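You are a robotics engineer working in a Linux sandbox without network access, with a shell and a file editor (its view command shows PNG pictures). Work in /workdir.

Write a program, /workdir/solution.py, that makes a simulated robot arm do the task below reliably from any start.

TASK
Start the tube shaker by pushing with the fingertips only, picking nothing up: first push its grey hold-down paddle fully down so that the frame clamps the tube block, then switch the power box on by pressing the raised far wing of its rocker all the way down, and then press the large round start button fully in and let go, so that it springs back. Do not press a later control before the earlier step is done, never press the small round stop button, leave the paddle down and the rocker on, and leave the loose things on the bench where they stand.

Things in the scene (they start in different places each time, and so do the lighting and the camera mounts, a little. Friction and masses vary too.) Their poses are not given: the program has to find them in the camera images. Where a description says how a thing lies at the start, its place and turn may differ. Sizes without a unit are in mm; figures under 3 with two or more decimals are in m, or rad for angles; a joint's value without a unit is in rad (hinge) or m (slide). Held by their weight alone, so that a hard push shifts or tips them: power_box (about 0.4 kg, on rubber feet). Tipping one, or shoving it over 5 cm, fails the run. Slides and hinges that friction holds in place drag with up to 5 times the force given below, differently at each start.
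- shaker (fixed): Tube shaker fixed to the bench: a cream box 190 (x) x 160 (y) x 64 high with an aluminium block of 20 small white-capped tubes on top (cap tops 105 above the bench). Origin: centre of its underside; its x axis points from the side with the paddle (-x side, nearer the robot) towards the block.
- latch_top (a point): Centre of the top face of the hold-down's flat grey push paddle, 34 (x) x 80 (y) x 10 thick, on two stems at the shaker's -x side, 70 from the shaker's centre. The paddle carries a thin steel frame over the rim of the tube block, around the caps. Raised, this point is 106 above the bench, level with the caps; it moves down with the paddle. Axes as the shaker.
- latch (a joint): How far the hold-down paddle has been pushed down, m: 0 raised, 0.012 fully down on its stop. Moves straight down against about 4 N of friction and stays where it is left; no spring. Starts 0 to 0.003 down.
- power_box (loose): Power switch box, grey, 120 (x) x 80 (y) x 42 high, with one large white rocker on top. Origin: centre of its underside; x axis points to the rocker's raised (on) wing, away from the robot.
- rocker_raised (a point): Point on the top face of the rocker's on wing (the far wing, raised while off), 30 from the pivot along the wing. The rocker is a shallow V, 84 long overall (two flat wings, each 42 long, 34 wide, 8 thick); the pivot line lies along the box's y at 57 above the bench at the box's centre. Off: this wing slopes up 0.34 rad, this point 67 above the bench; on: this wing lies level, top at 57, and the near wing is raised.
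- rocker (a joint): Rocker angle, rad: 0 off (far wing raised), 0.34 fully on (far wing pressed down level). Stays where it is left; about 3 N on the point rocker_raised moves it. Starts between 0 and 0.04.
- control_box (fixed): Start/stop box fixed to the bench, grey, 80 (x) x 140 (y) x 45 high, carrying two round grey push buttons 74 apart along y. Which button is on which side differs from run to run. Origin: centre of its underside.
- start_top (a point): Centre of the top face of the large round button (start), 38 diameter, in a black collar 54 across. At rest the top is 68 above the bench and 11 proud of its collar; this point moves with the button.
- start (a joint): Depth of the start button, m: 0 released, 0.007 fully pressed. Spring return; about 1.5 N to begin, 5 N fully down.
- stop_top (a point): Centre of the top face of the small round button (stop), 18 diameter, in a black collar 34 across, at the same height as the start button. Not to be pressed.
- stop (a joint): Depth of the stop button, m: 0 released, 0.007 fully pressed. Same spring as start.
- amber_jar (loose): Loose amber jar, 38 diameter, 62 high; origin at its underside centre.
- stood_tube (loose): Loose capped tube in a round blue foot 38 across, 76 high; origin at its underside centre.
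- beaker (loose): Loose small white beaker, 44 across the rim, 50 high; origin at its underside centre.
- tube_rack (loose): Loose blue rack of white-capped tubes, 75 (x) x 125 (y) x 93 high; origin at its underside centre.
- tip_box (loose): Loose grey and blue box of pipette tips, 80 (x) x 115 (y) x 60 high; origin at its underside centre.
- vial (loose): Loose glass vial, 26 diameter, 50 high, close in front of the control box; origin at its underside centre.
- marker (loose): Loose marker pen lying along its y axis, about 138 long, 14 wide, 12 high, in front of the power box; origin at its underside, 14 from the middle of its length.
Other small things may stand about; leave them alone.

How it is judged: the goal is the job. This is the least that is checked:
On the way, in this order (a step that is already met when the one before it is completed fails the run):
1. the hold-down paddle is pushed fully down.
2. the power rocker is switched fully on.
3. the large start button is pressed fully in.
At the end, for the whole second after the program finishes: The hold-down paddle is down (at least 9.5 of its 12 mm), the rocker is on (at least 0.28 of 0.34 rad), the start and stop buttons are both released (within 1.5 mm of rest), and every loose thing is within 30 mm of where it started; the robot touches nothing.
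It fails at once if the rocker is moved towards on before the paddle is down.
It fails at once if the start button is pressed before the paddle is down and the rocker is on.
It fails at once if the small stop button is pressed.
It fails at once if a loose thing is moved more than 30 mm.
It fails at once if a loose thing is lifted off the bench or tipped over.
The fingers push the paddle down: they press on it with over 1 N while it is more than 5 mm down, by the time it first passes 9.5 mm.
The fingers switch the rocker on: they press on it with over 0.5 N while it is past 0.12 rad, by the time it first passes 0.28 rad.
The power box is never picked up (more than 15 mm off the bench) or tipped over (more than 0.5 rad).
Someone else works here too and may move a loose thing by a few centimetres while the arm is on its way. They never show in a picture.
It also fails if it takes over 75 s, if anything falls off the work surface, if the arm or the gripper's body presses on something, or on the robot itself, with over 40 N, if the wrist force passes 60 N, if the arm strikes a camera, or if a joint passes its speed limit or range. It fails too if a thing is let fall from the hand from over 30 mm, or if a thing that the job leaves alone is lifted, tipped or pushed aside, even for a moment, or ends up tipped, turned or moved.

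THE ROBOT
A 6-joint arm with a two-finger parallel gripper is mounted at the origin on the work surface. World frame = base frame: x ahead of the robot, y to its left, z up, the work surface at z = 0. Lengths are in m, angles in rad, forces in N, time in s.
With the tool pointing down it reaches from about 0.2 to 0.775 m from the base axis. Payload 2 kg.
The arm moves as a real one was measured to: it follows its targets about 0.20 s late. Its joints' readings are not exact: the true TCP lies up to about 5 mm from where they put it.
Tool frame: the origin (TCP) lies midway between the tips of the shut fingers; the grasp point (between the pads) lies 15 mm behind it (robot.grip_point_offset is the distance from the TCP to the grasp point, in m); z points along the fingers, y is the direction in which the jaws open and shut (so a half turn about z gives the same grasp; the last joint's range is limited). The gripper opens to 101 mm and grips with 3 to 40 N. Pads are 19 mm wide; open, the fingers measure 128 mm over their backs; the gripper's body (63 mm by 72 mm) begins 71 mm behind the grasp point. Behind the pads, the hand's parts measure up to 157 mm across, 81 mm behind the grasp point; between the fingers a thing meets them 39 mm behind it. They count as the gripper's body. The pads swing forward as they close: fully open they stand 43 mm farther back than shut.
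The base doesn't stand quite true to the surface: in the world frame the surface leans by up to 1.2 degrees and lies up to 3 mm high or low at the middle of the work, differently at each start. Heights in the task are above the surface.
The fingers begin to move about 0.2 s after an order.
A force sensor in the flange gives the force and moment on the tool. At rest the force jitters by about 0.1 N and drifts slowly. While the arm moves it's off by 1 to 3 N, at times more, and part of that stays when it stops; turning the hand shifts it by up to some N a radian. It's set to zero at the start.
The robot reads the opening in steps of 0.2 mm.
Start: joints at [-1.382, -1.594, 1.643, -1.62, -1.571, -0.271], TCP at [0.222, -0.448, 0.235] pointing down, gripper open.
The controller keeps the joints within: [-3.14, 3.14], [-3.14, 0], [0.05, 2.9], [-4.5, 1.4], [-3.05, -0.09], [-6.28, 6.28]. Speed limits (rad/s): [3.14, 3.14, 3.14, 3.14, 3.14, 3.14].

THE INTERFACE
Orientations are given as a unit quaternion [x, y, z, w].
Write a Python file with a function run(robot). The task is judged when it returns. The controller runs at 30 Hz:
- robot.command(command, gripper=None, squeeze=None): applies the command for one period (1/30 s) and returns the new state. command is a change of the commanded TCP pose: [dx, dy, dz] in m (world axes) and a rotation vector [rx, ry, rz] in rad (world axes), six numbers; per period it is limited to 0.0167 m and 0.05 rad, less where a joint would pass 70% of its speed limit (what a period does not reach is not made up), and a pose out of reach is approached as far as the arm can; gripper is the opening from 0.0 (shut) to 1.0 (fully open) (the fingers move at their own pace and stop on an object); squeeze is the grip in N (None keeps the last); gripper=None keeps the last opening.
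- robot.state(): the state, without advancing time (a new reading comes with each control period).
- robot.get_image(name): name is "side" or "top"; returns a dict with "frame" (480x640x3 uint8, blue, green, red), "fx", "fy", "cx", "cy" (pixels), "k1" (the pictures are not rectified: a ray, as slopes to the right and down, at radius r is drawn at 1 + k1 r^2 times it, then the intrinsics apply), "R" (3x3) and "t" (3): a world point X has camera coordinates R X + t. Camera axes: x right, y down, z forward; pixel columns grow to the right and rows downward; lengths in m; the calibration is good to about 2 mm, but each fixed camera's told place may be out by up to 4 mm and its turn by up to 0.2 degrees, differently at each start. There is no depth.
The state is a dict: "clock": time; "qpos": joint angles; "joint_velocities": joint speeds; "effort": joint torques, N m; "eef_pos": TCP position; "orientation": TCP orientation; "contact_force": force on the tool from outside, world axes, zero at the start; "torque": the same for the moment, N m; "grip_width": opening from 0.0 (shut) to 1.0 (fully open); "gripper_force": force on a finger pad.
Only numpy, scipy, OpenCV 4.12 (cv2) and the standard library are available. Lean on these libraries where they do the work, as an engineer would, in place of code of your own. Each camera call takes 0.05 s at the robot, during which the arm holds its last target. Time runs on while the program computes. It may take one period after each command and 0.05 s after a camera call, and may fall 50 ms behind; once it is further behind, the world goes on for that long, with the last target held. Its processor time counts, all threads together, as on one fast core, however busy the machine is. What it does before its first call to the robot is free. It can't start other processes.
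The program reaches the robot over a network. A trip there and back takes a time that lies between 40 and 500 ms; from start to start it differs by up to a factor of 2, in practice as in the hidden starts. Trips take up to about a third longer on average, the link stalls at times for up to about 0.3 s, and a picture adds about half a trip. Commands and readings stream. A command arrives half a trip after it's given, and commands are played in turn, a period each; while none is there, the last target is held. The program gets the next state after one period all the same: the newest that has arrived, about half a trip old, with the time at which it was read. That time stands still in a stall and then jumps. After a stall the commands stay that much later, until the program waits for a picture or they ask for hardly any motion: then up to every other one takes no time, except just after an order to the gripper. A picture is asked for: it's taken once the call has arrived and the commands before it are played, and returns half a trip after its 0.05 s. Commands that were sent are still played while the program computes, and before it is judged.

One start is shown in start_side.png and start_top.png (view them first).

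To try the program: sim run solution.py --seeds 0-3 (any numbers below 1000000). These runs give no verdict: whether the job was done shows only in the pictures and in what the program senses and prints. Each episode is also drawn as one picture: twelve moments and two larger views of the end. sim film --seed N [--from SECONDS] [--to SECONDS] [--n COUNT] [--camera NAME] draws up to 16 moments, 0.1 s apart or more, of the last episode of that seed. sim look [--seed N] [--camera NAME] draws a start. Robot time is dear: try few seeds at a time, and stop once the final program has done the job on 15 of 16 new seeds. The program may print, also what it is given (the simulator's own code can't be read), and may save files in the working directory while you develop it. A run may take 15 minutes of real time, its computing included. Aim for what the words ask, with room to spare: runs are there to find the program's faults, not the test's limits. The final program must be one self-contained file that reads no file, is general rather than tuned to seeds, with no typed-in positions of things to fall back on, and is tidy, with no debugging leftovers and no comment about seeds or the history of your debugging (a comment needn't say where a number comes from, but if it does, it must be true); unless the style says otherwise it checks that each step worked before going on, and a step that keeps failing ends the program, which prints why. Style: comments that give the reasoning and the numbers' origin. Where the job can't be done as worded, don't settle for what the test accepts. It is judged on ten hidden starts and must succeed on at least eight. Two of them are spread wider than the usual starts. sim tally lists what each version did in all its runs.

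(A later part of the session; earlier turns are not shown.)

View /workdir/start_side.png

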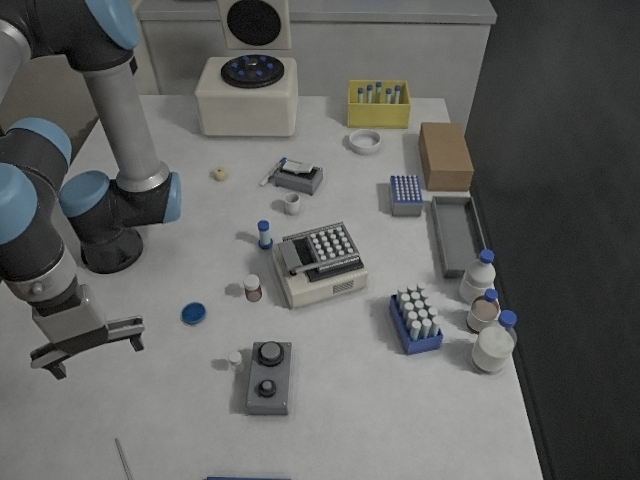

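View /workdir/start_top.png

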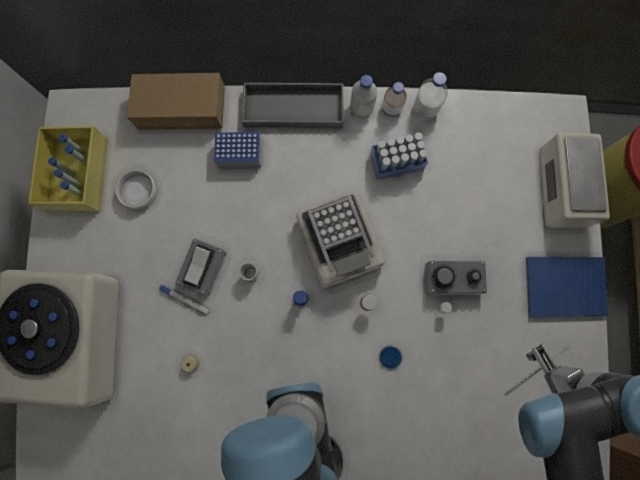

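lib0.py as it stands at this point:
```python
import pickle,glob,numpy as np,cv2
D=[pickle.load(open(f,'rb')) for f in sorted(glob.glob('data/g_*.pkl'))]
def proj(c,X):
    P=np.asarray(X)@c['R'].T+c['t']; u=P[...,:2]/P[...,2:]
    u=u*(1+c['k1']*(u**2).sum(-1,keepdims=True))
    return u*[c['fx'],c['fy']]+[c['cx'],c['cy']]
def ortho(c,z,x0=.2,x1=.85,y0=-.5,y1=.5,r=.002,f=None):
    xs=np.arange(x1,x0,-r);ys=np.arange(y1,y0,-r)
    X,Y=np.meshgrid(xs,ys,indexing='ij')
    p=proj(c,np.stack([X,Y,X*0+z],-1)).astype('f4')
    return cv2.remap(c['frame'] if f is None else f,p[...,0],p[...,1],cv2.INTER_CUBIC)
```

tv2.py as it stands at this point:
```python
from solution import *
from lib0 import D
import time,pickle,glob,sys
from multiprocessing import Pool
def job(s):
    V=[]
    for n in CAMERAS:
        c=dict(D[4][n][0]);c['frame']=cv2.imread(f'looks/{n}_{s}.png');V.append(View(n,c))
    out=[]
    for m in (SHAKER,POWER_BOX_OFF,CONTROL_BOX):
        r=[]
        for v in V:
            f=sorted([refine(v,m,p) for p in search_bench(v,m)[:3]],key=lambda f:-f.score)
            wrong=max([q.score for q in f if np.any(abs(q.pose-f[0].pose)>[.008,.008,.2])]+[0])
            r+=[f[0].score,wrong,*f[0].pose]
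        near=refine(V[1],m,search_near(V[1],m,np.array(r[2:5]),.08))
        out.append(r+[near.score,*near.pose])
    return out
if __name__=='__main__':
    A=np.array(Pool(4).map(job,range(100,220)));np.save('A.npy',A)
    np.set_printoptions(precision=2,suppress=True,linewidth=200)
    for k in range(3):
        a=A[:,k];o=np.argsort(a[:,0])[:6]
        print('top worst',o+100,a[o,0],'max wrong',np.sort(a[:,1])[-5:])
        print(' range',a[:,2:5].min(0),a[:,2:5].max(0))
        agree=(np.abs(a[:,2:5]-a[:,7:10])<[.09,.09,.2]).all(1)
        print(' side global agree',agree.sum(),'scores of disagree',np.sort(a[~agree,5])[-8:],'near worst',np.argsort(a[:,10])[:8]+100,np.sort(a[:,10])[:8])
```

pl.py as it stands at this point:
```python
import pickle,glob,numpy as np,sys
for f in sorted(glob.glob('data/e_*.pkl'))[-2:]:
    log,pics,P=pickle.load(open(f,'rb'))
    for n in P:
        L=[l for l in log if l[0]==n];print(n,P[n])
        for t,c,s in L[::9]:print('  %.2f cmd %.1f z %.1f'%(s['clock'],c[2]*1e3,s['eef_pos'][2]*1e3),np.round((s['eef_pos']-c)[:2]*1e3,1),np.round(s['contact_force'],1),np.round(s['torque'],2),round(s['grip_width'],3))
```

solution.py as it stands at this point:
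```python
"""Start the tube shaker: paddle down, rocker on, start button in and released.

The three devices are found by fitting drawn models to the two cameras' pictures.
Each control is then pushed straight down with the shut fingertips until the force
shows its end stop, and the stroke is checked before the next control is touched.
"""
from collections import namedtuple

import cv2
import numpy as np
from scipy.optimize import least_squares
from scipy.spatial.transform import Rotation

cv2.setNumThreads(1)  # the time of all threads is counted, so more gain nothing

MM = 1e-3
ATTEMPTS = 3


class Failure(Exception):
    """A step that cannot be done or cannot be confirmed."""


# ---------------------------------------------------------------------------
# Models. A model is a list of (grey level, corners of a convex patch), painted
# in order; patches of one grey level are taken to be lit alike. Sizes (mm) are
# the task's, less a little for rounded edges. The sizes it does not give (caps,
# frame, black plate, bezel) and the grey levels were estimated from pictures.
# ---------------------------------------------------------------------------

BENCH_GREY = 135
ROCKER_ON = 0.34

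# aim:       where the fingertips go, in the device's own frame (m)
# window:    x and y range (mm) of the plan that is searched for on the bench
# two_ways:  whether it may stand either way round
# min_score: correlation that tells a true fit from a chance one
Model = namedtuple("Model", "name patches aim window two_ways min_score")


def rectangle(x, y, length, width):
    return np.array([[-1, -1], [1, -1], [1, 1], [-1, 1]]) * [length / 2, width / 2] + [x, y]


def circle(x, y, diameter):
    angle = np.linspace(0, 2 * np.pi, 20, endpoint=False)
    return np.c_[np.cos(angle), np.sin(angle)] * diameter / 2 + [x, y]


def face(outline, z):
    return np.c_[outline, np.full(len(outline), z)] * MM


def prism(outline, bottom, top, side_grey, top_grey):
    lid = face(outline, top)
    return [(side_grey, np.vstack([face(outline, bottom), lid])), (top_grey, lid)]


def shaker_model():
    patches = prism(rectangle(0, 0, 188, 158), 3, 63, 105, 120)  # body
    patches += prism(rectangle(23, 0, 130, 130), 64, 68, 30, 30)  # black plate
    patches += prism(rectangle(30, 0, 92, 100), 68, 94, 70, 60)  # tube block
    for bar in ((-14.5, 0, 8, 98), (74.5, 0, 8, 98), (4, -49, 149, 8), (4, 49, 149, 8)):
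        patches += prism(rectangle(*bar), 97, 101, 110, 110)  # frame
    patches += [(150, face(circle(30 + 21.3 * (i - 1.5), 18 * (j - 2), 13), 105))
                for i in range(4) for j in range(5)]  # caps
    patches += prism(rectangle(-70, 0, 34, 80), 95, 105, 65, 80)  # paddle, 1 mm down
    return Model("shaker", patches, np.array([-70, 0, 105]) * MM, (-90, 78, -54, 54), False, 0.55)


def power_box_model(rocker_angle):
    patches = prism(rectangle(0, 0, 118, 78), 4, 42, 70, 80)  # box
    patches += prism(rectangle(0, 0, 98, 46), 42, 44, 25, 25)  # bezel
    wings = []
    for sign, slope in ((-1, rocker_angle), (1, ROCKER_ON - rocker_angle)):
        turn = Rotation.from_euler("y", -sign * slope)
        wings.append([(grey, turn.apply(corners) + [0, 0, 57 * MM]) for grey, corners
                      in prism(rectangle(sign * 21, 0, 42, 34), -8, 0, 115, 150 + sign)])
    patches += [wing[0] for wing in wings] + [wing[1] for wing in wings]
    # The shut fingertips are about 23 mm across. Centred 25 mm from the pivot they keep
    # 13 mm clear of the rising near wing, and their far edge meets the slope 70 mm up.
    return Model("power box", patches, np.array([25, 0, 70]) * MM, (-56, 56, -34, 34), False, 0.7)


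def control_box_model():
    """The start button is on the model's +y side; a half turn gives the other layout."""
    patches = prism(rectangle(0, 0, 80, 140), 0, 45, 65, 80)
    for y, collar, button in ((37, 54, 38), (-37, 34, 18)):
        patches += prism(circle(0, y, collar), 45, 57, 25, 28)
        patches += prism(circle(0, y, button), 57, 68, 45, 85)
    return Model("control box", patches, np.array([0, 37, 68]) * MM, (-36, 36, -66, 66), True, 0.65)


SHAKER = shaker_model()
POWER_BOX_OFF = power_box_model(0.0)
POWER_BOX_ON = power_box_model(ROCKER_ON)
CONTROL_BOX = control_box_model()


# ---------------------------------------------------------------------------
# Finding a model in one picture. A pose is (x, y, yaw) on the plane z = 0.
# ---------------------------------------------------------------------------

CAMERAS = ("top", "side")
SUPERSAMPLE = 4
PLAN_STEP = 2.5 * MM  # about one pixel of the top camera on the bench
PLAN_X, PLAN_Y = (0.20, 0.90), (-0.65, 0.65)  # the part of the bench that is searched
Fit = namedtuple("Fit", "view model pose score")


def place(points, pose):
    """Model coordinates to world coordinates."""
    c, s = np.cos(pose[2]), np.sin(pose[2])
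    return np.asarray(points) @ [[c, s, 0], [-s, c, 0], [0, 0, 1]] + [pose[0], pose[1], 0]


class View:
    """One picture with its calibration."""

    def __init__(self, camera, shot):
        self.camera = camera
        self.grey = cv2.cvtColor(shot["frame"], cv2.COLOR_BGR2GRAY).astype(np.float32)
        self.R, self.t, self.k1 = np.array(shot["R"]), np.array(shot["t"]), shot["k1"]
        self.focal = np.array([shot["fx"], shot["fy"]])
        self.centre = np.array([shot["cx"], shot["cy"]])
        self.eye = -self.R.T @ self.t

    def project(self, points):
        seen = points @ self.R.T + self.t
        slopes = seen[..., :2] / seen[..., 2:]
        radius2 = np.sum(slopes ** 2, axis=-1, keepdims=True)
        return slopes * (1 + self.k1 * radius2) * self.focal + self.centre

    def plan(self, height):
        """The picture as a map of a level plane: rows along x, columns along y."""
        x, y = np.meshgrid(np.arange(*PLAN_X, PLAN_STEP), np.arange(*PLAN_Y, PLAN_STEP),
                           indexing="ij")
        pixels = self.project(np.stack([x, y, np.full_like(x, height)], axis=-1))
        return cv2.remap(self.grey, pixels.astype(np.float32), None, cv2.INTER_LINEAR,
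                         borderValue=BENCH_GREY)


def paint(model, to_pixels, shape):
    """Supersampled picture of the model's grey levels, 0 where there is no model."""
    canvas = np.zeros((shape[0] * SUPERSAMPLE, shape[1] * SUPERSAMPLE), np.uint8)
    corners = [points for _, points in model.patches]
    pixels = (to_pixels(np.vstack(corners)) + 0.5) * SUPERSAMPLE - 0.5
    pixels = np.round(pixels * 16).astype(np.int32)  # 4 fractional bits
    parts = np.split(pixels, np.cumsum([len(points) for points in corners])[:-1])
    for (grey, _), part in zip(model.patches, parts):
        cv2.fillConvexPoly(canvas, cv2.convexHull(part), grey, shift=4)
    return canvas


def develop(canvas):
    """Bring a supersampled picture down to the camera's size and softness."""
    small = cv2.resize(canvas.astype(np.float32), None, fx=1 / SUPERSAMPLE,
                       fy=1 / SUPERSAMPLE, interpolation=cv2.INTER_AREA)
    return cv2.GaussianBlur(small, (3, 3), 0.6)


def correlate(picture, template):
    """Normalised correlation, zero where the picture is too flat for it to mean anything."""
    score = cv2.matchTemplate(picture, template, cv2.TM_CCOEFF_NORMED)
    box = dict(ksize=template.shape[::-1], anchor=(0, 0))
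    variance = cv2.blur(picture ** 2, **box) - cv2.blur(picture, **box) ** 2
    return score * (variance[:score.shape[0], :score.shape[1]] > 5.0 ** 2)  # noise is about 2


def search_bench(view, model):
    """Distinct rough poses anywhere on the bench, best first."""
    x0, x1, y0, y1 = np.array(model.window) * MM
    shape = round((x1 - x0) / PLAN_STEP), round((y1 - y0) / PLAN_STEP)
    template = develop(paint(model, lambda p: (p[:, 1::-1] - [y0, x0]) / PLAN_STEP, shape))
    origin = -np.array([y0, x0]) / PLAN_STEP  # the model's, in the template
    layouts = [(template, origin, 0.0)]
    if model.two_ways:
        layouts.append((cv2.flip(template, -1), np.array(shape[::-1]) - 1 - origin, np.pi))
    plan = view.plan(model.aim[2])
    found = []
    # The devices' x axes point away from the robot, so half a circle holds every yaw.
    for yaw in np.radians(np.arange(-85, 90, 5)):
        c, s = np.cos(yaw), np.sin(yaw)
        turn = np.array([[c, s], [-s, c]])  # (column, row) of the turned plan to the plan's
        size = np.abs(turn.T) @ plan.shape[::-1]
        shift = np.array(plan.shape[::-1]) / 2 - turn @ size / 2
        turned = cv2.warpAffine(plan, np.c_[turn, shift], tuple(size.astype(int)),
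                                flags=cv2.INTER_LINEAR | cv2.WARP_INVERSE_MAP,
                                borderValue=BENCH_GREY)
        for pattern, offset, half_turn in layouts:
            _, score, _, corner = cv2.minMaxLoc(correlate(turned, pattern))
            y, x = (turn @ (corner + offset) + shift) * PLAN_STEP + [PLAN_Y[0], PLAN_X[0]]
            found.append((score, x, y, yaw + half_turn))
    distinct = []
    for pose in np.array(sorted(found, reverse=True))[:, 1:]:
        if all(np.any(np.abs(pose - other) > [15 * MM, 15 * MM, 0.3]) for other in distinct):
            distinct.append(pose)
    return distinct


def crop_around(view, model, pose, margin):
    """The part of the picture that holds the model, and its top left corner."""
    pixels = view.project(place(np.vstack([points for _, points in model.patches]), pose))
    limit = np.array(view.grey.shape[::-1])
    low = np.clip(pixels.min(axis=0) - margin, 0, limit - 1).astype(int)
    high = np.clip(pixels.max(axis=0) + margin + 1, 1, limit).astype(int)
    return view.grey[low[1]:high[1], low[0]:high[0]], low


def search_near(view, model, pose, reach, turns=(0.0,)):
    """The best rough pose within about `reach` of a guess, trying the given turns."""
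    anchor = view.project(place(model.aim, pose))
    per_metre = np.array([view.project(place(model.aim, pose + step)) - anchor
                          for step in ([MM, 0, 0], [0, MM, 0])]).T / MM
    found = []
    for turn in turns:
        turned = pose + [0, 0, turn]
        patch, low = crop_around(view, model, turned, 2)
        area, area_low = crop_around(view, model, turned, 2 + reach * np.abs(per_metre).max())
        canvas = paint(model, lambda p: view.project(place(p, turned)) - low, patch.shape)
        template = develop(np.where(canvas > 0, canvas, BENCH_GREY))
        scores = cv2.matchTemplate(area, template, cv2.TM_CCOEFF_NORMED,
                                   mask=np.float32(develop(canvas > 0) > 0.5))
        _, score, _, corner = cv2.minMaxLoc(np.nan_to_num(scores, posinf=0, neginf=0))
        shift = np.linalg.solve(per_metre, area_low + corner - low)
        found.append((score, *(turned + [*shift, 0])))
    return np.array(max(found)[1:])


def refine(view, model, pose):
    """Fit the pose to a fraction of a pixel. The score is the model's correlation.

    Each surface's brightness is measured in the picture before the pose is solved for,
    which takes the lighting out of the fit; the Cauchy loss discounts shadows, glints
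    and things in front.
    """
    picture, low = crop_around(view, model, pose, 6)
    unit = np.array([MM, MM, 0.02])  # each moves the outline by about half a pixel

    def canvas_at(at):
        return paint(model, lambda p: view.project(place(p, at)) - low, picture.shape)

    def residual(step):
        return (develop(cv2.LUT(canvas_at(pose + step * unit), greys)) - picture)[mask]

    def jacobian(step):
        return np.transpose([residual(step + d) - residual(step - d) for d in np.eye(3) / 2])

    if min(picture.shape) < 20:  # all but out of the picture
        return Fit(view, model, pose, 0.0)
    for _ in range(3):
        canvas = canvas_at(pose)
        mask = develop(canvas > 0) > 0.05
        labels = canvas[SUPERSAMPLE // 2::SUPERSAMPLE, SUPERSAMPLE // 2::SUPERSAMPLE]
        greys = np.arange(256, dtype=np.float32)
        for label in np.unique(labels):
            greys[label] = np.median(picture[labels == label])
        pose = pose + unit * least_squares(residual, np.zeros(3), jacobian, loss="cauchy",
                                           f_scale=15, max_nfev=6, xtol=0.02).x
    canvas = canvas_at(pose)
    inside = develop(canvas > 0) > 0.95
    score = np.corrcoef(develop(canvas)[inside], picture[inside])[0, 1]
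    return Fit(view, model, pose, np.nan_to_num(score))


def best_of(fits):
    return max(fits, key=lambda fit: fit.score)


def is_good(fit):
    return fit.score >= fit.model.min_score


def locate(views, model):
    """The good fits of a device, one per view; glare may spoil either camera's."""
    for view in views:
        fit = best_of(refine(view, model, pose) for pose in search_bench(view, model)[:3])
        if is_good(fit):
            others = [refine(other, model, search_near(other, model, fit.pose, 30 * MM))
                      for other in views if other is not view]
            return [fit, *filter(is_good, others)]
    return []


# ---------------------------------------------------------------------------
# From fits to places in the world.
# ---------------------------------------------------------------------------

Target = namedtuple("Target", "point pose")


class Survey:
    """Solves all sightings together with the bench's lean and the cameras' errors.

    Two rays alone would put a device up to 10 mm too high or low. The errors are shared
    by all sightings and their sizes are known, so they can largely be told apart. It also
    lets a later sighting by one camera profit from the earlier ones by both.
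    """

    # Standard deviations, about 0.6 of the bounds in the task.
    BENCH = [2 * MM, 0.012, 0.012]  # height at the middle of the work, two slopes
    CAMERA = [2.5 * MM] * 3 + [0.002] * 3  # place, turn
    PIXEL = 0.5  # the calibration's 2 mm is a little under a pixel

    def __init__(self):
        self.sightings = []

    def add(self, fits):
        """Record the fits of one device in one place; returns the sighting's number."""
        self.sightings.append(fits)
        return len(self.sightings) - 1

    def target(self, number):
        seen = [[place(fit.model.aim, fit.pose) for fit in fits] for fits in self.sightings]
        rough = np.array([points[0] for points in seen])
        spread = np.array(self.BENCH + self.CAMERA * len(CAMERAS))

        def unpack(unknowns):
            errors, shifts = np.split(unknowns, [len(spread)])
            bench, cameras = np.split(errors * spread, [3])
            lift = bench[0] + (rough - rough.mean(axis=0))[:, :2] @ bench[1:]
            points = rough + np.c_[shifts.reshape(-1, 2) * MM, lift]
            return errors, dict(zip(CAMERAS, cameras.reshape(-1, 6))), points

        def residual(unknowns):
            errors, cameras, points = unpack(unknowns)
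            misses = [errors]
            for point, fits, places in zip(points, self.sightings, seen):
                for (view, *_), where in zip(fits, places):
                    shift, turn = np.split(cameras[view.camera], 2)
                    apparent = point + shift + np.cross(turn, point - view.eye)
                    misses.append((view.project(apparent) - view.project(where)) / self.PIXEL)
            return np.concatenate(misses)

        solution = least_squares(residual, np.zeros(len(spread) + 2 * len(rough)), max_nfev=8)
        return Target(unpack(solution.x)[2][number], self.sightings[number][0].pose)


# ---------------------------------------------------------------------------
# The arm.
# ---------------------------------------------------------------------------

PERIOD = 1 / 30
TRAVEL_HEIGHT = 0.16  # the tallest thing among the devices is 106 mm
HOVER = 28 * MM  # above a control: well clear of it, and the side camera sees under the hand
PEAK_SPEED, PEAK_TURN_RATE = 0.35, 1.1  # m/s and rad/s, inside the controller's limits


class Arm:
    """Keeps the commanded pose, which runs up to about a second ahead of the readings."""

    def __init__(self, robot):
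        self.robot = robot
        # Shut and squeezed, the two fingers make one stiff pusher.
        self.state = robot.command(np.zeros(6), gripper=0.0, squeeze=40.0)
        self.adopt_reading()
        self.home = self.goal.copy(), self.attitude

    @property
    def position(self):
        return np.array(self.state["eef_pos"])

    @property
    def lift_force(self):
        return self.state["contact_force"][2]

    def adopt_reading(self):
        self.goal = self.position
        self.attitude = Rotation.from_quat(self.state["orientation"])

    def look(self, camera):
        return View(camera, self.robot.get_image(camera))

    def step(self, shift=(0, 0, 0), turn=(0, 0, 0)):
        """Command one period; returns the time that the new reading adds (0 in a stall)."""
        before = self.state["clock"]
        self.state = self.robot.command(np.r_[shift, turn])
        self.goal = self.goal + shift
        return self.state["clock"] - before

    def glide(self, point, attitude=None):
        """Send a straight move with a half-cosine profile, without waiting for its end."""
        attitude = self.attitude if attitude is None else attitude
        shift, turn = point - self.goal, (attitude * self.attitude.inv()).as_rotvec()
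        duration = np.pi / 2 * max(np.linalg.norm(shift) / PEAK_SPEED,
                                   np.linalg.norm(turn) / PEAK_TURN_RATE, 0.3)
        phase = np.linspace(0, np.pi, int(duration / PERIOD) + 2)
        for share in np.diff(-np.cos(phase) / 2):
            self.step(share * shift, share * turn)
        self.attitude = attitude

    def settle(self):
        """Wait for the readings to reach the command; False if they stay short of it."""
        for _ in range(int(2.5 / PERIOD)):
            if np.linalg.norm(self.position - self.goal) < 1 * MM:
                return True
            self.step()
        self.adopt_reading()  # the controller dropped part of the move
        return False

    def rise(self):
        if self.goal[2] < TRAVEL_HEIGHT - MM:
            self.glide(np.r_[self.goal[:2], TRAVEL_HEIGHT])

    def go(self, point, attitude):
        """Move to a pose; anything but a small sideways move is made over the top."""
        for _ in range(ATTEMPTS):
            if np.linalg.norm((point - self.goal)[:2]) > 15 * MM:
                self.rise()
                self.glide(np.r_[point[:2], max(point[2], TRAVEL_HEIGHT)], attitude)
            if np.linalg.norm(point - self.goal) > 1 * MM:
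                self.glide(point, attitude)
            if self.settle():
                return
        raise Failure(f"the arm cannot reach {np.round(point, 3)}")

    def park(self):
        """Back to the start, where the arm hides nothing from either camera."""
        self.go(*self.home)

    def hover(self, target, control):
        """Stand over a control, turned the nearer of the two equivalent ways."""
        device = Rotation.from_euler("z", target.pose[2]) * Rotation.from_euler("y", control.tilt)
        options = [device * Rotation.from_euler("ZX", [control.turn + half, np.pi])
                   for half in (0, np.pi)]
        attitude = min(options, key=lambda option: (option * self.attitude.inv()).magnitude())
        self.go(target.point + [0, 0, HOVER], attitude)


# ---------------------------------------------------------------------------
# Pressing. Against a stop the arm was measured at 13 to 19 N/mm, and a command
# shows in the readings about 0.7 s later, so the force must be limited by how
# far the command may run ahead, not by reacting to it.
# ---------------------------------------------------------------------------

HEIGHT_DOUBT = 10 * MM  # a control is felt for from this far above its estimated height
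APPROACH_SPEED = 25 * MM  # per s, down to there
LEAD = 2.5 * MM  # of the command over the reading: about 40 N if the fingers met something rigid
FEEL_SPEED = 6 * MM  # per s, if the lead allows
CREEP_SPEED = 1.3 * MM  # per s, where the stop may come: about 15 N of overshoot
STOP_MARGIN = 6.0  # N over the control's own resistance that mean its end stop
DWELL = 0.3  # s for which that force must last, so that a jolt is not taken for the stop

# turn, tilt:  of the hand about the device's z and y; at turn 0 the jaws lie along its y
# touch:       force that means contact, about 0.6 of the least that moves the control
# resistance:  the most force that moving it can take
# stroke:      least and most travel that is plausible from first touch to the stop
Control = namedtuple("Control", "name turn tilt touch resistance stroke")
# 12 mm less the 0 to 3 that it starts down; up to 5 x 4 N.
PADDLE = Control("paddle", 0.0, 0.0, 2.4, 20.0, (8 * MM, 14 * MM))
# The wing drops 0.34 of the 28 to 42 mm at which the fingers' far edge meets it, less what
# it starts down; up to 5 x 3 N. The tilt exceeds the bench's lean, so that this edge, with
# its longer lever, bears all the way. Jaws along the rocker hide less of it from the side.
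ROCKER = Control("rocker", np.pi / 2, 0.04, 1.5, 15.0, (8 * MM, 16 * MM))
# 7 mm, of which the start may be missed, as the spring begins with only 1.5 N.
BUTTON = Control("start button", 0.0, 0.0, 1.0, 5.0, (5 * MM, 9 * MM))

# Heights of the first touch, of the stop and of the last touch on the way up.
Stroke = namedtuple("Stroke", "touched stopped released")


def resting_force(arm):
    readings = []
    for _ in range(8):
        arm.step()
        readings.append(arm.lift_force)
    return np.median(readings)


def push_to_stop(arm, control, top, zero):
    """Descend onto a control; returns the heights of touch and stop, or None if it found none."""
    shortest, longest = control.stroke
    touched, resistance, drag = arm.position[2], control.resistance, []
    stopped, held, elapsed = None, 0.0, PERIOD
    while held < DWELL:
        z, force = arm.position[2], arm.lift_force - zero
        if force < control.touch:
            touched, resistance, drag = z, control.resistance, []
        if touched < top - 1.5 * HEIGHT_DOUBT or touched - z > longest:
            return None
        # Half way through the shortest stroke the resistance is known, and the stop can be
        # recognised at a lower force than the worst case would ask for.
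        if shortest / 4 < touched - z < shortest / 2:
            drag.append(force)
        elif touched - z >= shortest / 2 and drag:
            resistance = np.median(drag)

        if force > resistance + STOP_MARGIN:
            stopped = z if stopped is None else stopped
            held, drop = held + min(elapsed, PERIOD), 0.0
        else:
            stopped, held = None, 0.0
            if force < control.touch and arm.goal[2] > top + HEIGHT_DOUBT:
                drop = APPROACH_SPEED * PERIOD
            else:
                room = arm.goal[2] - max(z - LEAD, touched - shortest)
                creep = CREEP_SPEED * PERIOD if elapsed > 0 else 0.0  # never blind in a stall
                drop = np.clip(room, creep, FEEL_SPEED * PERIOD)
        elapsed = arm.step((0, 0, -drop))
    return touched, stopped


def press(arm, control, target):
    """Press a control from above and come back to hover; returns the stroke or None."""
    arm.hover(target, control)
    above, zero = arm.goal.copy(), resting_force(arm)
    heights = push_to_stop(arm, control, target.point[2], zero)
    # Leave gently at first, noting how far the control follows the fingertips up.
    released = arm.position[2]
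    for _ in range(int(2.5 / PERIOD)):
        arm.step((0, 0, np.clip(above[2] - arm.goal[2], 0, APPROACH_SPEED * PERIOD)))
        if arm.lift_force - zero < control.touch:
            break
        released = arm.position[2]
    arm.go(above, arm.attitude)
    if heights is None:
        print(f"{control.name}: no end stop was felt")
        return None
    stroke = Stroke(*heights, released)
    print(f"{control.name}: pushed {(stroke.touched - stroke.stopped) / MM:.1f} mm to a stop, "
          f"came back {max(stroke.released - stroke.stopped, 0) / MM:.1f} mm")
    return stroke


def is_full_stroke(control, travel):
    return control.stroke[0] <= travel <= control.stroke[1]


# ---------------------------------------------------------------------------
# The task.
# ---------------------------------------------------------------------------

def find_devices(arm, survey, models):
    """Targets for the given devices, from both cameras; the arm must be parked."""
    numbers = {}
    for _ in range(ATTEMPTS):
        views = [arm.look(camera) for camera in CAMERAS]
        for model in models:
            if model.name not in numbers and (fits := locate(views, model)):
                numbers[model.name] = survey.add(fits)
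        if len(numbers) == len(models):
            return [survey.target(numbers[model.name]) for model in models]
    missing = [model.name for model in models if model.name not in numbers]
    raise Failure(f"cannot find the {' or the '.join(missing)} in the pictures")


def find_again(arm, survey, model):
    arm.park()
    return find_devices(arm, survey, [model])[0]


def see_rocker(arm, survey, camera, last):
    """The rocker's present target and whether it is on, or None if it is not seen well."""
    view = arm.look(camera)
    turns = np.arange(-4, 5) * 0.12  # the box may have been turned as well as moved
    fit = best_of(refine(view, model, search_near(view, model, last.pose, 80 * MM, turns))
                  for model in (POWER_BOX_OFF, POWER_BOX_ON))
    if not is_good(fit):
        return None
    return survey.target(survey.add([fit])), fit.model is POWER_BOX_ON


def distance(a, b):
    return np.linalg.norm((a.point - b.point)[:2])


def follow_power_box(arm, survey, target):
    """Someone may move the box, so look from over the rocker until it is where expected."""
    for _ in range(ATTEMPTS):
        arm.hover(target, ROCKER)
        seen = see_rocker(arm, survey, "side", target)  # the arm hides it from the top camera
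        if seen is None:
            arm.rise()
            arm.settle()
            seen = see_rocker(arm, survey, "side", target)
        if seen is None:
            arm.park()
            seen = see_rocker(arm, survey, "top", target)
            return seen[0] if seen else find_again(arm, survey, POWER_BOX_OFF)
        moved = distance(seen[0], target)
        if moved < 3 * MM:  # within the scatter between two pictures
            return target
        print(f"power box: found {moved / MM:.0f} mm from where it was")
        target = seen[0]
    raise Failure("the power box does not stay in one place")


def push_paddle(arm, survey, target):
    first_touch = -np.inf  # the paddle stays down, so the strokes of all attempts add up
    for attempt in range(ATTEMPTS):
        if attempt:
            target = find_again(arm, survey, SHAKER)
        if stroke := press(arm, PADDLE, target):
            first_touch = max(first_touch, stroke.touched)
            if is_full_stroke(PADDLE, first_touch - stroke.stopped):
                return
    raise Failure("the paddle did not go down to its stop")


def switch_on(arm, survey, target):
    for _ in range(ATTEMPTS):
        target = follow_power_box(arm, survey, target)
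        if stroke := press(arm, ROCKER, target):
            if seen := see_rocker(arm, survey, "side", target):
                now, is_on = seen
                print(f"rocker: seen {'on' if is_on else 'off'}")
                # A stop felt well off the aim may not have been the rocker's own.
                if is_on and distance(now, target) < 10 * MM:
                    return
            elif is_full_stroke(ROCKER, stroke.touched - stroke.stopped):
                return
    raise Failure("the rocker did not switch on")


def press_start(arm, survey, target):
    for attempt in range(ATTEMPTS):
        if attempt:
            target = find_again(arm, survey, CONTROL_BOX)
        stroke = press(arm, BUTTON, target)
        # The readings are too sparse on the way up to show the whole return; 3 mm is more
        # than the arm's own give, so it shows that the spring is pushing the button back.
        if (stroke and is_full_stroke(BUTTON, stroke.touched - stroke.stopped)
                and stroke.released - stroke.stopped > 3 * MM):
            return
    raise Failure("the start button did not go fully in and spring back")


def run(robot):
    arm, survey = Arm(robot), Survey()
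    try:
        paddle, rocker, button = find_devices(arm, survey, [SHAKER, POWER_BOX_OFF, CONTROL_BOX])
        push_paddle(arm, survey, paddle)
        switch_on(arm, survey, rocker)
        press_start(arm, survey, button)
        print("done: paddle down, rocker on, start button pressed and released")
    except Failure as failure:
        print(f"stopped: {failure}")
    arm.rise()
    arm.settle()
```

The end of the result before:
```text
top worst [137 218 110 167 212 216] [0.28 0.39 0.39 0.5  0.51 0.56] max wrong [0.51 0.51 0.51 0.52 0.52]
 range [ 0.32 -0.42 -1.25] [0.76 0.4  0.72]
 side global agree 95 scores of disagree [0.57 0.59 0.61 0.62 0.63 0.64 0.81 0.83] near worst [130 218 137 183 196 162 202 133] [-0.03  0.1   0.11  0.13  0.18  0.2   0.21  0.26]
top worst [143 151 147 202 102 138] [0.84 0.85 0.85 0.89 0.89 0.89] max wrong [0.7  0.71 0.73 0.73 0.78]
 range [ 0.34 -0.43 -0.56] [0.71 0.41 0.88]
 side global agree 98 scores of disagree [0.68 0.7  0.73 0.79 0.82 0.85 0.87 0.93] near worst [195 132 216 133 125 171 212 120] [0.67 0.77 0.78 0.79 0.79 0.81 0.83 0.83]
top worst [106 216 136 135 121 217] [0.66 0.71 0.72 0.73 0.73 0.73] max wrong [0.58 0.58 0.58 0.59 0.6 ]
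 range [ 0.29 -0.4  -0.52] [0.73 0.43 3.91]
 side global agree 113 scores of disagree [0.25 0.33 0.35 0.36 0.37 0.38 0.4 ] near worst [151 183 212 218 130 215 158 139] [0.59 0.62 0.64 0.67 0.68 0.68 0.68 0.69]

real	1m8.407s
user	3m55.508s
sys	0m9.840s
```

```bash
cd /workdir; cat > v3.py <<'E'
from solution import *
from lib0 import D
A=np.load('A.npy');np.set_printoptions(precision=2,suppress=True,linewidth=200)
ims=[]
for s in (137,218,110,167,212,216):
    print(s,A[s-100,0]);ims.append(cv2.imread(f'looks/top_{s}.png')[110:350,120:540])
ims=[cv2.resize(i,None,fx=1.6,fy=1.6,interpolation=cv2.INTER_CUBIC) for i in ims]
cv2.imwrite('m.png',np.vstack([np.hstack(ims[:3]),np.hstack(ims[3:])]))
for k in (1,):
  a=A[:,k]
  for i in np.argsort(-a[:,1])[:3]:print(i+100,a[i])
  bad=~(np.abs(a[:,2:5]-a[:,7:10])<[.09,.09,.2]).all(1)
  for i in np.where(bad&(a[:,5]>.68))[0]:print('side',i+100,a[i])
print(A[:,0][A[:,0,4]>.6]);print(A[:,1][A[:,1,4]>.6])
E
python3 v3.py
```

View /workdir/m.png

```text
137 [ 0.28  0.16  0.37 -0.18 -1.25  0.81  0.51  0.68  0.04  0.28  0.11  0.29 -0.11 -1.22]
218 [ 0.39  0.35  0.43 -0.03 -0.34  0.57  0.36  0.47  0.34  0.02  0.1   0.33  0.01 -0.29]
110 [ 0.39  0.31  0.69 -0.2  -1.16  0.83  0.45  0.44 -0.29  0.01  0.44  0.7  -0.2  -1.17]
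167 [ 0.5   0.36  0.53 -0.42 -0.31  0.8   0.3   0.48 -0.41 -0.4   0.8   0.48 -0.41 -0.4 ]
212 [ 0.51  0.16  0.76 -0.23  0.22  0.45  0.44  0.41 -0.61 -1.5   0.34  0.72 -0.26  0.15]
216 [ 0.56  0.37  0.56  0.39  0.23  0.4   0.35  0.42 -0.61 -1.51  0.4   0.51  0.26  0.26]
114 [0.93 0.78 0.57 0.02 0.35 0.88 0.63 0.54 0.01 0.27 0.9  0.54 0.01 0.28]
174 [ 0.96  0.73  0.65  0.02  0.49  0.21  0.16  0.63  0.4  -0.09  0.87  0.65  0.02  0.38]
163 [ 0.95  0.73  0.57 -0.39 -0.56  0.89  0.44  0.48 -0.39 -0.66  0.9   0.48 -0.39 -0.66]
side 157 [0.97 0.43 0.42 0.26 0.26 0.73 0.3  0.81 0.5  0.06 0.9  0.43 0.22 0.1 ]
side 164 [ 0.95  0.23  0.51  0.31 -0.41  0.7   0.43  0.82  0.55 -0.09  0.92  0.46  0.31 -0.46]
side 171 [ 0.96  0.42  0.55  0.32 -0.24  0.87  0.6   0.31  0.66 -0.07  0.81  0.52  0.28 -0.3 ]
side 173 [ 0.96  0.5   0.47  0.01  0.15  0.79  0.    0.44  0.01 -0.09  0.9   0.44  0.01 -0.04]
side 180 [ 0.96  0.71  0.47  0.38  0.75  0.82  0.63  0.35  0.65 -0.1   0.91  0.52  0.35  0.63]
side 182 [ 0.95  0.34  0.66 -0.02  0.16  0.93  0.2   0.67 -0.04 -0.07  0.94  0.67 -0.04 -0.07]
side 202 [ 0.89  0.35  0.46 -0.31  0.51  0.85  0.74  0.26  0.66 -0.09  0.85  0.41 -0.34  0.45]
[[ 0.87  0.46  0.48 -0.16  0.61  0.84  0.14  0.44 -0.2   0.49  0.84  0.44 -0.2   0.49]
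 [ 0.78  0.18  0.55  0.14  0.62  0.73  0.65  0.52  0.12  0.53  0.73  0.52  0.12  0.53]
 [ 0.85  0.39  0.64  0.04  0.65  0.79  0.33  0.63  0.02  0.62  0.79  0.63  0.02  0.62]
 [ 0.92  0.    0.54  0.06  0.72  0.79  0.29  0.5   0.03  0.72  0.79  0.5   0.03  0.72]
 [ 0.9   0.    0.64  0.12  0.65  0.8   0.3   0.65  0.09  0.54  0.8   0.65  0.09  0.53]]
[[ 0.95  0.69  0.63  0.07  0.67  0.36  0.36  0.19 -0.39 -1.46  0.87  0.61  0.06  0.7 ]
 [ 0.93  0.44  0.54 -0.2   0.88  0.91  0.    0.53 -0.21  0.75  0.91  0.53 -0.21  0.76]
 [ 0.95  0.39  0.53 -0.23  0.8   0.91  0.    0.51 -0.23  0.68  0.94  0.51 -0.23  0.71]
 [ 0.98  0.55  0.51  0.02  0.6   0.87  0.16  0.48 -0.    0.53  0.88  0.48 -0.    0.54]
 [ 0.96  0.71  0.47  0.38  0.75  0.82  0.63  0.35  0.65 -0.1   0.91  0.52  0.35  0.63]
 [ 0.95  0.52  0.41 -0.19  0.68  0.93  0.62  0.37 -0.24  0.64  0.94  0.37 -0.24  0.65]]
```

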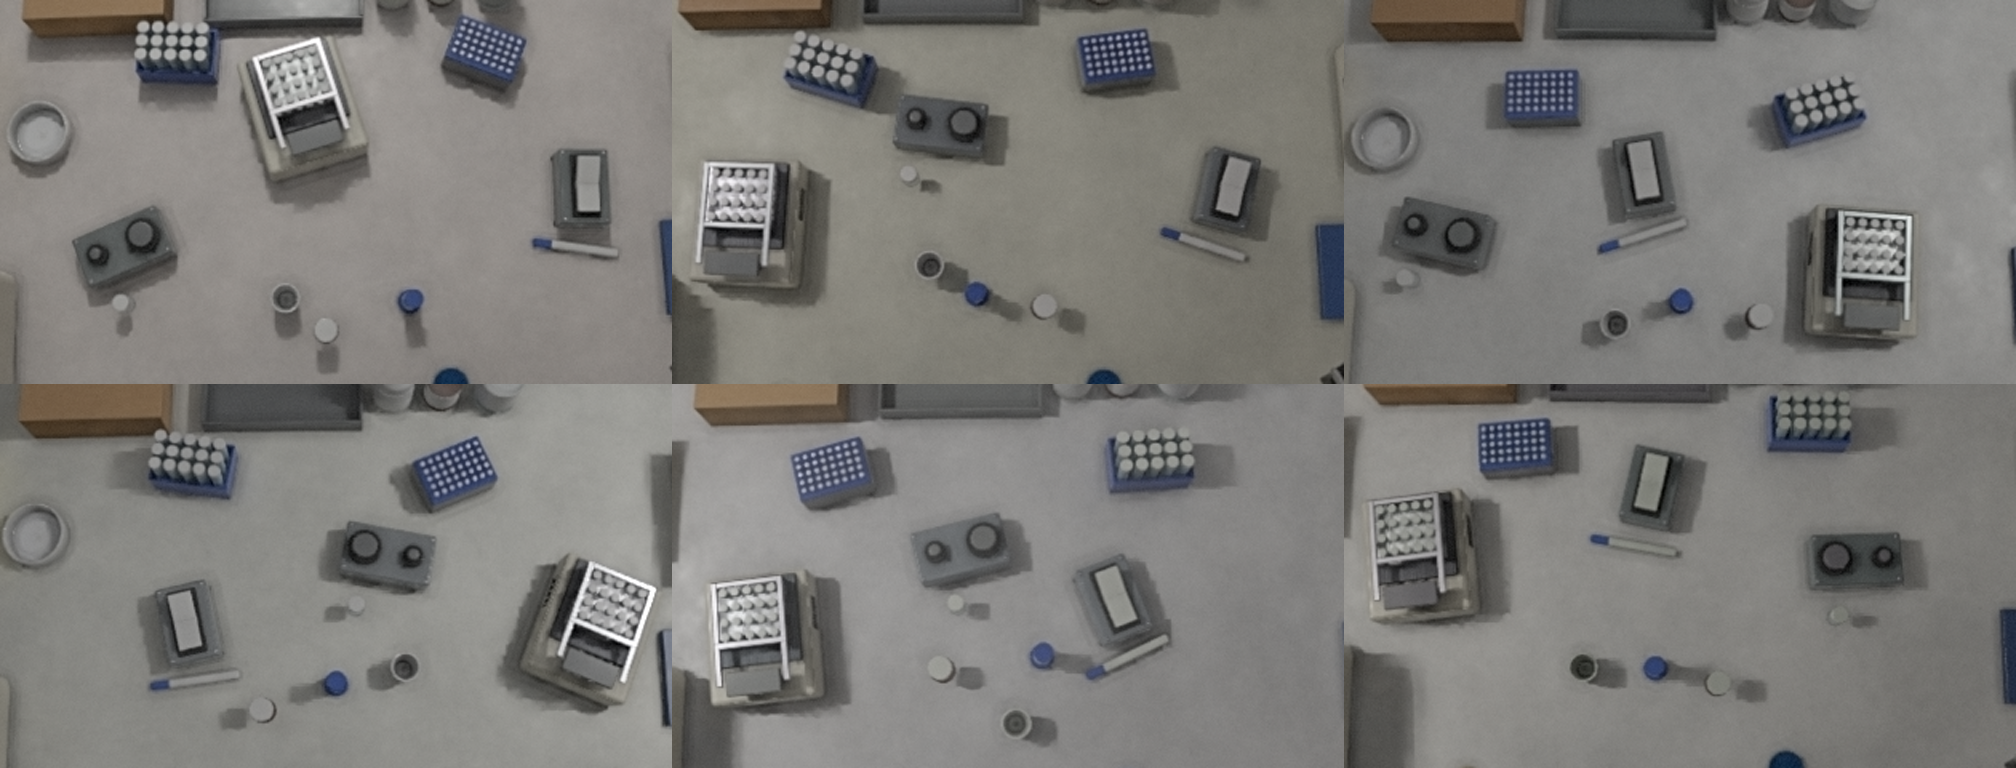

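```bash
cd /workdir; python3 - <<'E'
s=open('solution.py').read()
def rep(a,b):
    global s
    assert s.count(a)==1,a
    s=s.replace(a,b)
rep('def shaker_model():','def shaker_model(plate_grey, block_grey, frame_grey):')
rep('64, 68, 30, 30)','64, 68, 30, plate_grey)')
rep('68, 94, 70, 60)','68, 94, 70, block_grey)')
rep('97, 101, 110, 110)','97, 101, 110, frame_grey)')
rep('''SHAKER = shaker_model()
POWER_BOX_OFF = power_box_model(0.0)
POWER_BOX_ON = power_box_model(ROCKER_ON)
CONTROL_BOX = control_box_model()
''','''# A device is the list of the ways it may look. The shaker's metal is darker than its
# caps as a rule, but brighter where it mirrors a lamp.
SHAKER = [shaker_model(30, 60, 110), shaker_model(55, 160, 220)]
POWER_BOX = [power_box_model(0.0), power_box_model(ROCKER_ON)]
CONTROL_BOX = [control_box_model()]
''')
rep('''    return fit.score >= fit.model.min_score
''','''    radius = np.linalg.norm(place(fit.model.aim, fit.pose)[:2])
    return fit.score >= fit.model.min_score and REACH[0] < radius < REACH[1]


def fit_near(view, device, pose, reach, turns=(0.0,)):
    return best_of(refine(view, model, search_near(view, model, pose, reach, turns))
                   for model in device)
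''')
a=s.index('def locate');b=s.index('# ------',a)
s=s[:a]+'''def locate(views, device):
    """The good fits of a device, one per view; glare may spoil either camera's."""
    for view in views:
        fits = [refine(view, model, pose)
                for model in device for pose in search_bench(view, model)[:3]]
        if fits := list(filter(is_good, fits)):
            fit = best_of(fits)
            others = [fit_near(other, device, fit.pose, 30 * MM)
                      for other in views if other is not view]
            return [fit, *filter(is_good, others)]
    return []


'''+s[b:]
rep('''(-0.65, 0.65)  # the part of the bench that is searched
''','''(-0.60, 0.60)  # the part of the bench that is searched
REACH = 0.20, 0.80  # the arm's, with 25 mm to spare; nothing outside it can be a control
''')
a=s.index('def find_devices');b=s.index('def distance')
s=s[:a]+'''def find_devices(arm, survey, devices):
    """Targets for the given devices, from both cameras; the arm must be parked."""
    names, numbers = [device[0].name for device in devices], {}
    for _ in range(ATTEMPTS):
        views = [arm.look(camera) for camera in CAMERAS]
        for name, device in zip(names, devices):
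            if name not in numbers and (fits := locate(views, device)):
                numbers[name] = survey.add(fits)
        if len(numbers) == len(names):
            return [survey.target(numbers[name]) for name in names]
    missing = [name for name in names if name not in numbers]
    raise Failure(f"cannot find the {' or the '.join(missing)} in the pictures")


def find_again(arm, survey, device):
    arm.park()
    return find_devices(arm, survey, [device])[0]


def see_rocker(arm, survey, last):
    """The rocker's present target and whether it is on, or None if it is not seen well.

    Only the side camera serves here: the wrist hides the box from the top one.
    """
    turns = np.arange(-4, 5) * 0.12  # the box may have been turned as well as moved
    fit = fit_near(arm.look("side"), POWER_BOX, last.pose, 80 * MM, turns)
    if not is_good(fit):
        return None
    return survey.target(survey.add([fit])), fit.model is POWER_BOX[1]


'''+s[b:]
rep('''        seen = see_rocker(arm, survey, "side", target)  # the arm hides it from the top camera
        if seen is None:
            arm.rise()
            arm.settle()
            seen = see_rocker(arm, survey, "side", target)
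        if seen is None:
            arm.park()
            seen = see_rocker(arm, survey, "top", target)
            return seen[0] if seen else find_again(arm, survey, POWER_BOX_OFF)
''','''        seen = see_rocker(arm, survey, target)
        if seen is None:  # it may now stand behind the hand
            arm.rise()
            arm.settle()
            seen = see_rocker(arm, survey, target)
        if seen is None:
            return find_again(arm, survey, POWER_BOX)
''')
rep('see_rocker(arm, survey, "side", target)','see_rocker(arm, survey, target)')
rep('[SHAKER, POWER_BOX_OFF, CONTROL_BOX]','[SHAKER, POWER_BOX, CONTROL_BOX]')
open('solution.py','w').write(s)

s=open('tv2.py').read()
rep('for m in (SHAKER,POWER_BOX_OFF,CONTROL_BOX)','for dev in (SHAKER,POWER_BOX,CONTROL_BOX)')
rep('[refine(v,m,p) for p in search_bench(v,m)[:3]]','[q for m in dev for p in search_bench(v,m)[:3] if np.linalg.norm(place(m.aim,(q:=refine(v,m,p)).pose)[:2])<.8] or [q]')
rep('refine(V[1],m,search_near(V[1],m,np.array(r[2:5]),.08))','fit_near(V[1],dev,np.array(r[2:5]),.08,(-.12,0,.12))')
open('tv2.py','w').write(s)
E
OPENBLAS_NUM_THREADS=1 python3 tv2.py
cat > tv3.py <<'E'
from solution import *
from lib0 import D
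import time,pickle,glob
np.set_printoptions(precision=1,suppress=True,linewidth=200)
for i,d in enumerate(D):
    t=time.process_time();S=Survey();V=[View(n,d[n][0]) for n in CAMERAS]
    for dev in (SHAKER,POWER_BOX,CONTROL_BOX):S.add(locate(V,dev))
    T=[S.target(k) for k in range(3)]
    print(i,[[round(float(f.score),2) for f in s] for s in S.sightings],*[(T[k].point-place(s[0].model.aim,s[0].pose))*1e3 for k,s in enumerate(S.sightings)],round(time.process_time()-t,2))
for f in sorted(glob.glob('data/e_*.pkl')):
    log,pics,P=pickle.load(open(f,'rb'));S=Survey();V=[View('top',pics[0][2]),View('side',pics[0][3])]
    for dev in (SHAKER,POWER_BOX,CONTROL_BOX):S.add(locate(V,dev))
    T=[S.target(k) for k in range(3)];print([t.point*1e3 for t in T])
    for p in pics:
        if 'power' in p[0]:
            t=time.process_time()
            fs=[fit_near(View('side',p[3]),[m],T[1].pose,.08,np.arange(-4,5)*.12) for m in POWER_BOX]
            print(p[0],[round(q.score,2) for q in fs],(S.target(S.add([best_of(fs)])).point-T[1].point)*1e3,time.process_time()-t)
E
OPENBLAS_NUM_THREADS=1 python3 tv3.py
```

```text
top worst [212 216 125 162 214 114] [0.51 0.56 0.61 0.63 0.63 0.66] max wrong [0.52 0.52 0.53 0.53 0.57]
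 range [ 0.32 -0.42 -0.49] [0.76 0.4  0.72]
 side global agree 100 scores of disagree [0.44 0.48 0.5  0.51 0.53 0.55 0.63 0.64] near worst [212 202 158 125 133 163 135 118] [0.34 0.48 0.53 0.54 0.54 0.59 0.59 0.59]
top worst [143 151 147 202 102 138] [0.84 0.85 0.85 0.89 0.89 0.89] max wrong [0.6  0.6  0.6  0.61 0.65]
 range [ 0.34 -0.43 -0.56] [0.71 0.41 0.86]
 side global agree 101 scores of disagree [0.56 0.6  0.65 0.67 0.78 0.79 0.86 0.93] near worst [195 132 216 133 125 171 141 160] [0.67 0.77 0.78 0.79 0.79 0.81 0.83 0.83]
top worst [106 216 135 121 136 217] [0.65 0.71 0.72 0.73 0.73 0.73] max wrong [0.57 0.58 0.58 0.58 0.6 ]
 range [ 0.29 -0.4  -0.52] [0.73 0.43 3.91]
 side global agree 114 scores of disagree [0.25 0.3  0.35 0.4  0.4  0.55] near worst [151 183 212 218 158 130 139 177] [0.59 0.63 0.64 0.67 0.68 0.68 0.69 0.7 ]
0 [[0.85, 0.77], [0.93, 0.92], [0.81, 0.83]] [ 1.8 -3.7  0.7] [ 2.2 -4.4 -2.9] [ 2.6 -4.2 -1.4] 1.64
1 [[0.85, 0.67], [0.96, 0.9], [0.85, 0.83]] [-2.  -1.2 -2.3] [-3.2 -1.   2.9] [-1.8 -0.9 -0.2] 1.68
2 [[0.89, 0.63], [0.92, 0.87], [0.79, 0.8]] [0.  0.8 0. ] [-1.8 -1.3  3.7] [ 0.8 -1.3 -3. ] 1.63
3 [[0.82, 0.76], [0.94, 0.9], [0.85, 0.74]] [ 0.1 -0.4 -1.1] [ 0.3 -1.  -0.4] [-0.6  0.3  1. ] 1.66
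4 [[0.94, 0.83], [0.95, 0.89], [0.81, 0.86]] [ 1.3  0.6 -0.1] [-0.3  0.   1.4] [ 1.7  0.2 -1.1] 1.69
5 [[0.86, 0.59], [0.97, 0.94], [0.85, 0.8]] [ 1.9 -1.7 -4.4] [ 0.5 -0.1  0.5] [-0.5 -1.1  3.7] 1.6
6 [[0.87, 0.82], [0.96, 0.86], [0.82, 0.84]] [-0.   0.1 -2.2] [-1.5 -0.   2.3] [-0.7  0.8  0.7] 1.66
7 [[0.87, 0.84], [0.97, 0.93], [0.77, 0.85]] [0.8 2.  2.6] [ 1.8  1.  -0.6] [ 2.3  1.6 -1.1] 1.65
8 [[0.84, 0.75], [0.96, 0.9], [0.84, 0.81]] [-4.2  1.7  4.2] [-4.1  0.3 -2.1] [-3.  -0.4 -1.1] 1.64
9 [[0.89, 0.76], [0.96, 0.94], [0.86, 0.85]] [-1.  -1.5 -0.4] [-0.7 -1.3 -0.6] [-0.8 -1.2 -0.1] 1.48
10 [[0.92, 0.84], [0.88, 0.86], [0.85, 0.89]] [ 3.1 -0.2 -0.1] [ 2.5 -0.8 -0.4] [ 3.1 -0.1  0. ] 1.54
11 [[0.85, 0.73], [0.98, 0.91], [0.79, 0.8]] [0.6 2.5 0.4] [-1.2  1.3  3.8] [ 1.2  1.6 -2.2] 1.61
12 [[0.77, 0.83], [0.93, 0.89], [0.83, 0.86]] [-2.3  3.3  3.3] [-3.   1.6 -1.9] [-2.3  1.8  0.2] 1.57
13 [[0.84, 0.78], [0.91, 0.86], [0.87, 0.7]] [-2.4  1.7  1.9] [-3.2  1.  -0.7] [-2.2  0.8  0.1] 1.58
14 [[0.83, 0.75], [0.94, 0.93], [0.8, 0.83]] [ 0.3 -1.7 -1. ] [ 0.9 -1.9  0.1] [ 1.4 -2.  -0.9] 1.56
15 [[0.75, 0.84], [0.94, 0.94], [0.83, 0.85]] [-0.5 -2.4 -0.7] [ 0.1 -3.1 -2.3] [-0.  -2.4  1.2] 1.52
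16 [[0.77, 0.84], [0.97, 0.91], [0.9, 0.89]] [1.  2.1 2.2] [ 0.5  1.2 -1.2] [ 1.5  1.3 -0.1] 1.57
17 [[0.85, 0.57], [0.92, 0.87], [0.85, 0.82]] [ 1.8 -2.6 -1.5] [ 2.7 -3.7 -4.3] [ 1.  -2.9  3.4] 1.65
18 [[0.9, 0.85], [0.93, 0.91], [0.82, 0.78]] [-0.4  2.1  0.8] [-0.1  0.8 -1.1] [-0.4  0.9  2.3] 1.53
19 [[0.84, 0.69], [0.95, 0.95], [0.87, 0.87]] [-1.2 -3.   4.1] [-0.3 -3.4 -3.8] [ 1.  -2.4 -1.4] 1.57
[array([435.5, 327.4, 105.7]), array([ 565.5, -238.6,   67.2]), array([539.6,  -2.5,  66.6])]
power box hover [np.float64(0.84), np.float64(0.81)] [-0.6 -0.4  0.5] 0.16206155999999794
power box down [np.float64(0.3), np.float64(0.61)] [-0.9 -2.7  0.7] 0.17287521000000083
power box after [np.float64(0.71), np.float64(0.86)] [-0.9 -1.6  0.9] 0.19046883000000037
[array([ 505.8, -342.7,  102.6]), array([519.8, 242.2,  72.8]), array([637.8, -35.8,  67.9])]
power box hover [np.float64(0.89), np.float64(0.78)] [-0.5  1.2 -0.6] 0.1261517000000012
power box down [np.float64(0.56), np.float64(0.62)] [ 0.   0.5 -1. ] 0.1460254400000025
power box after [np.float64(0.72), np.float64(0.88)] [-0.3  1.5 -1.3] 0.15446165000000178
```

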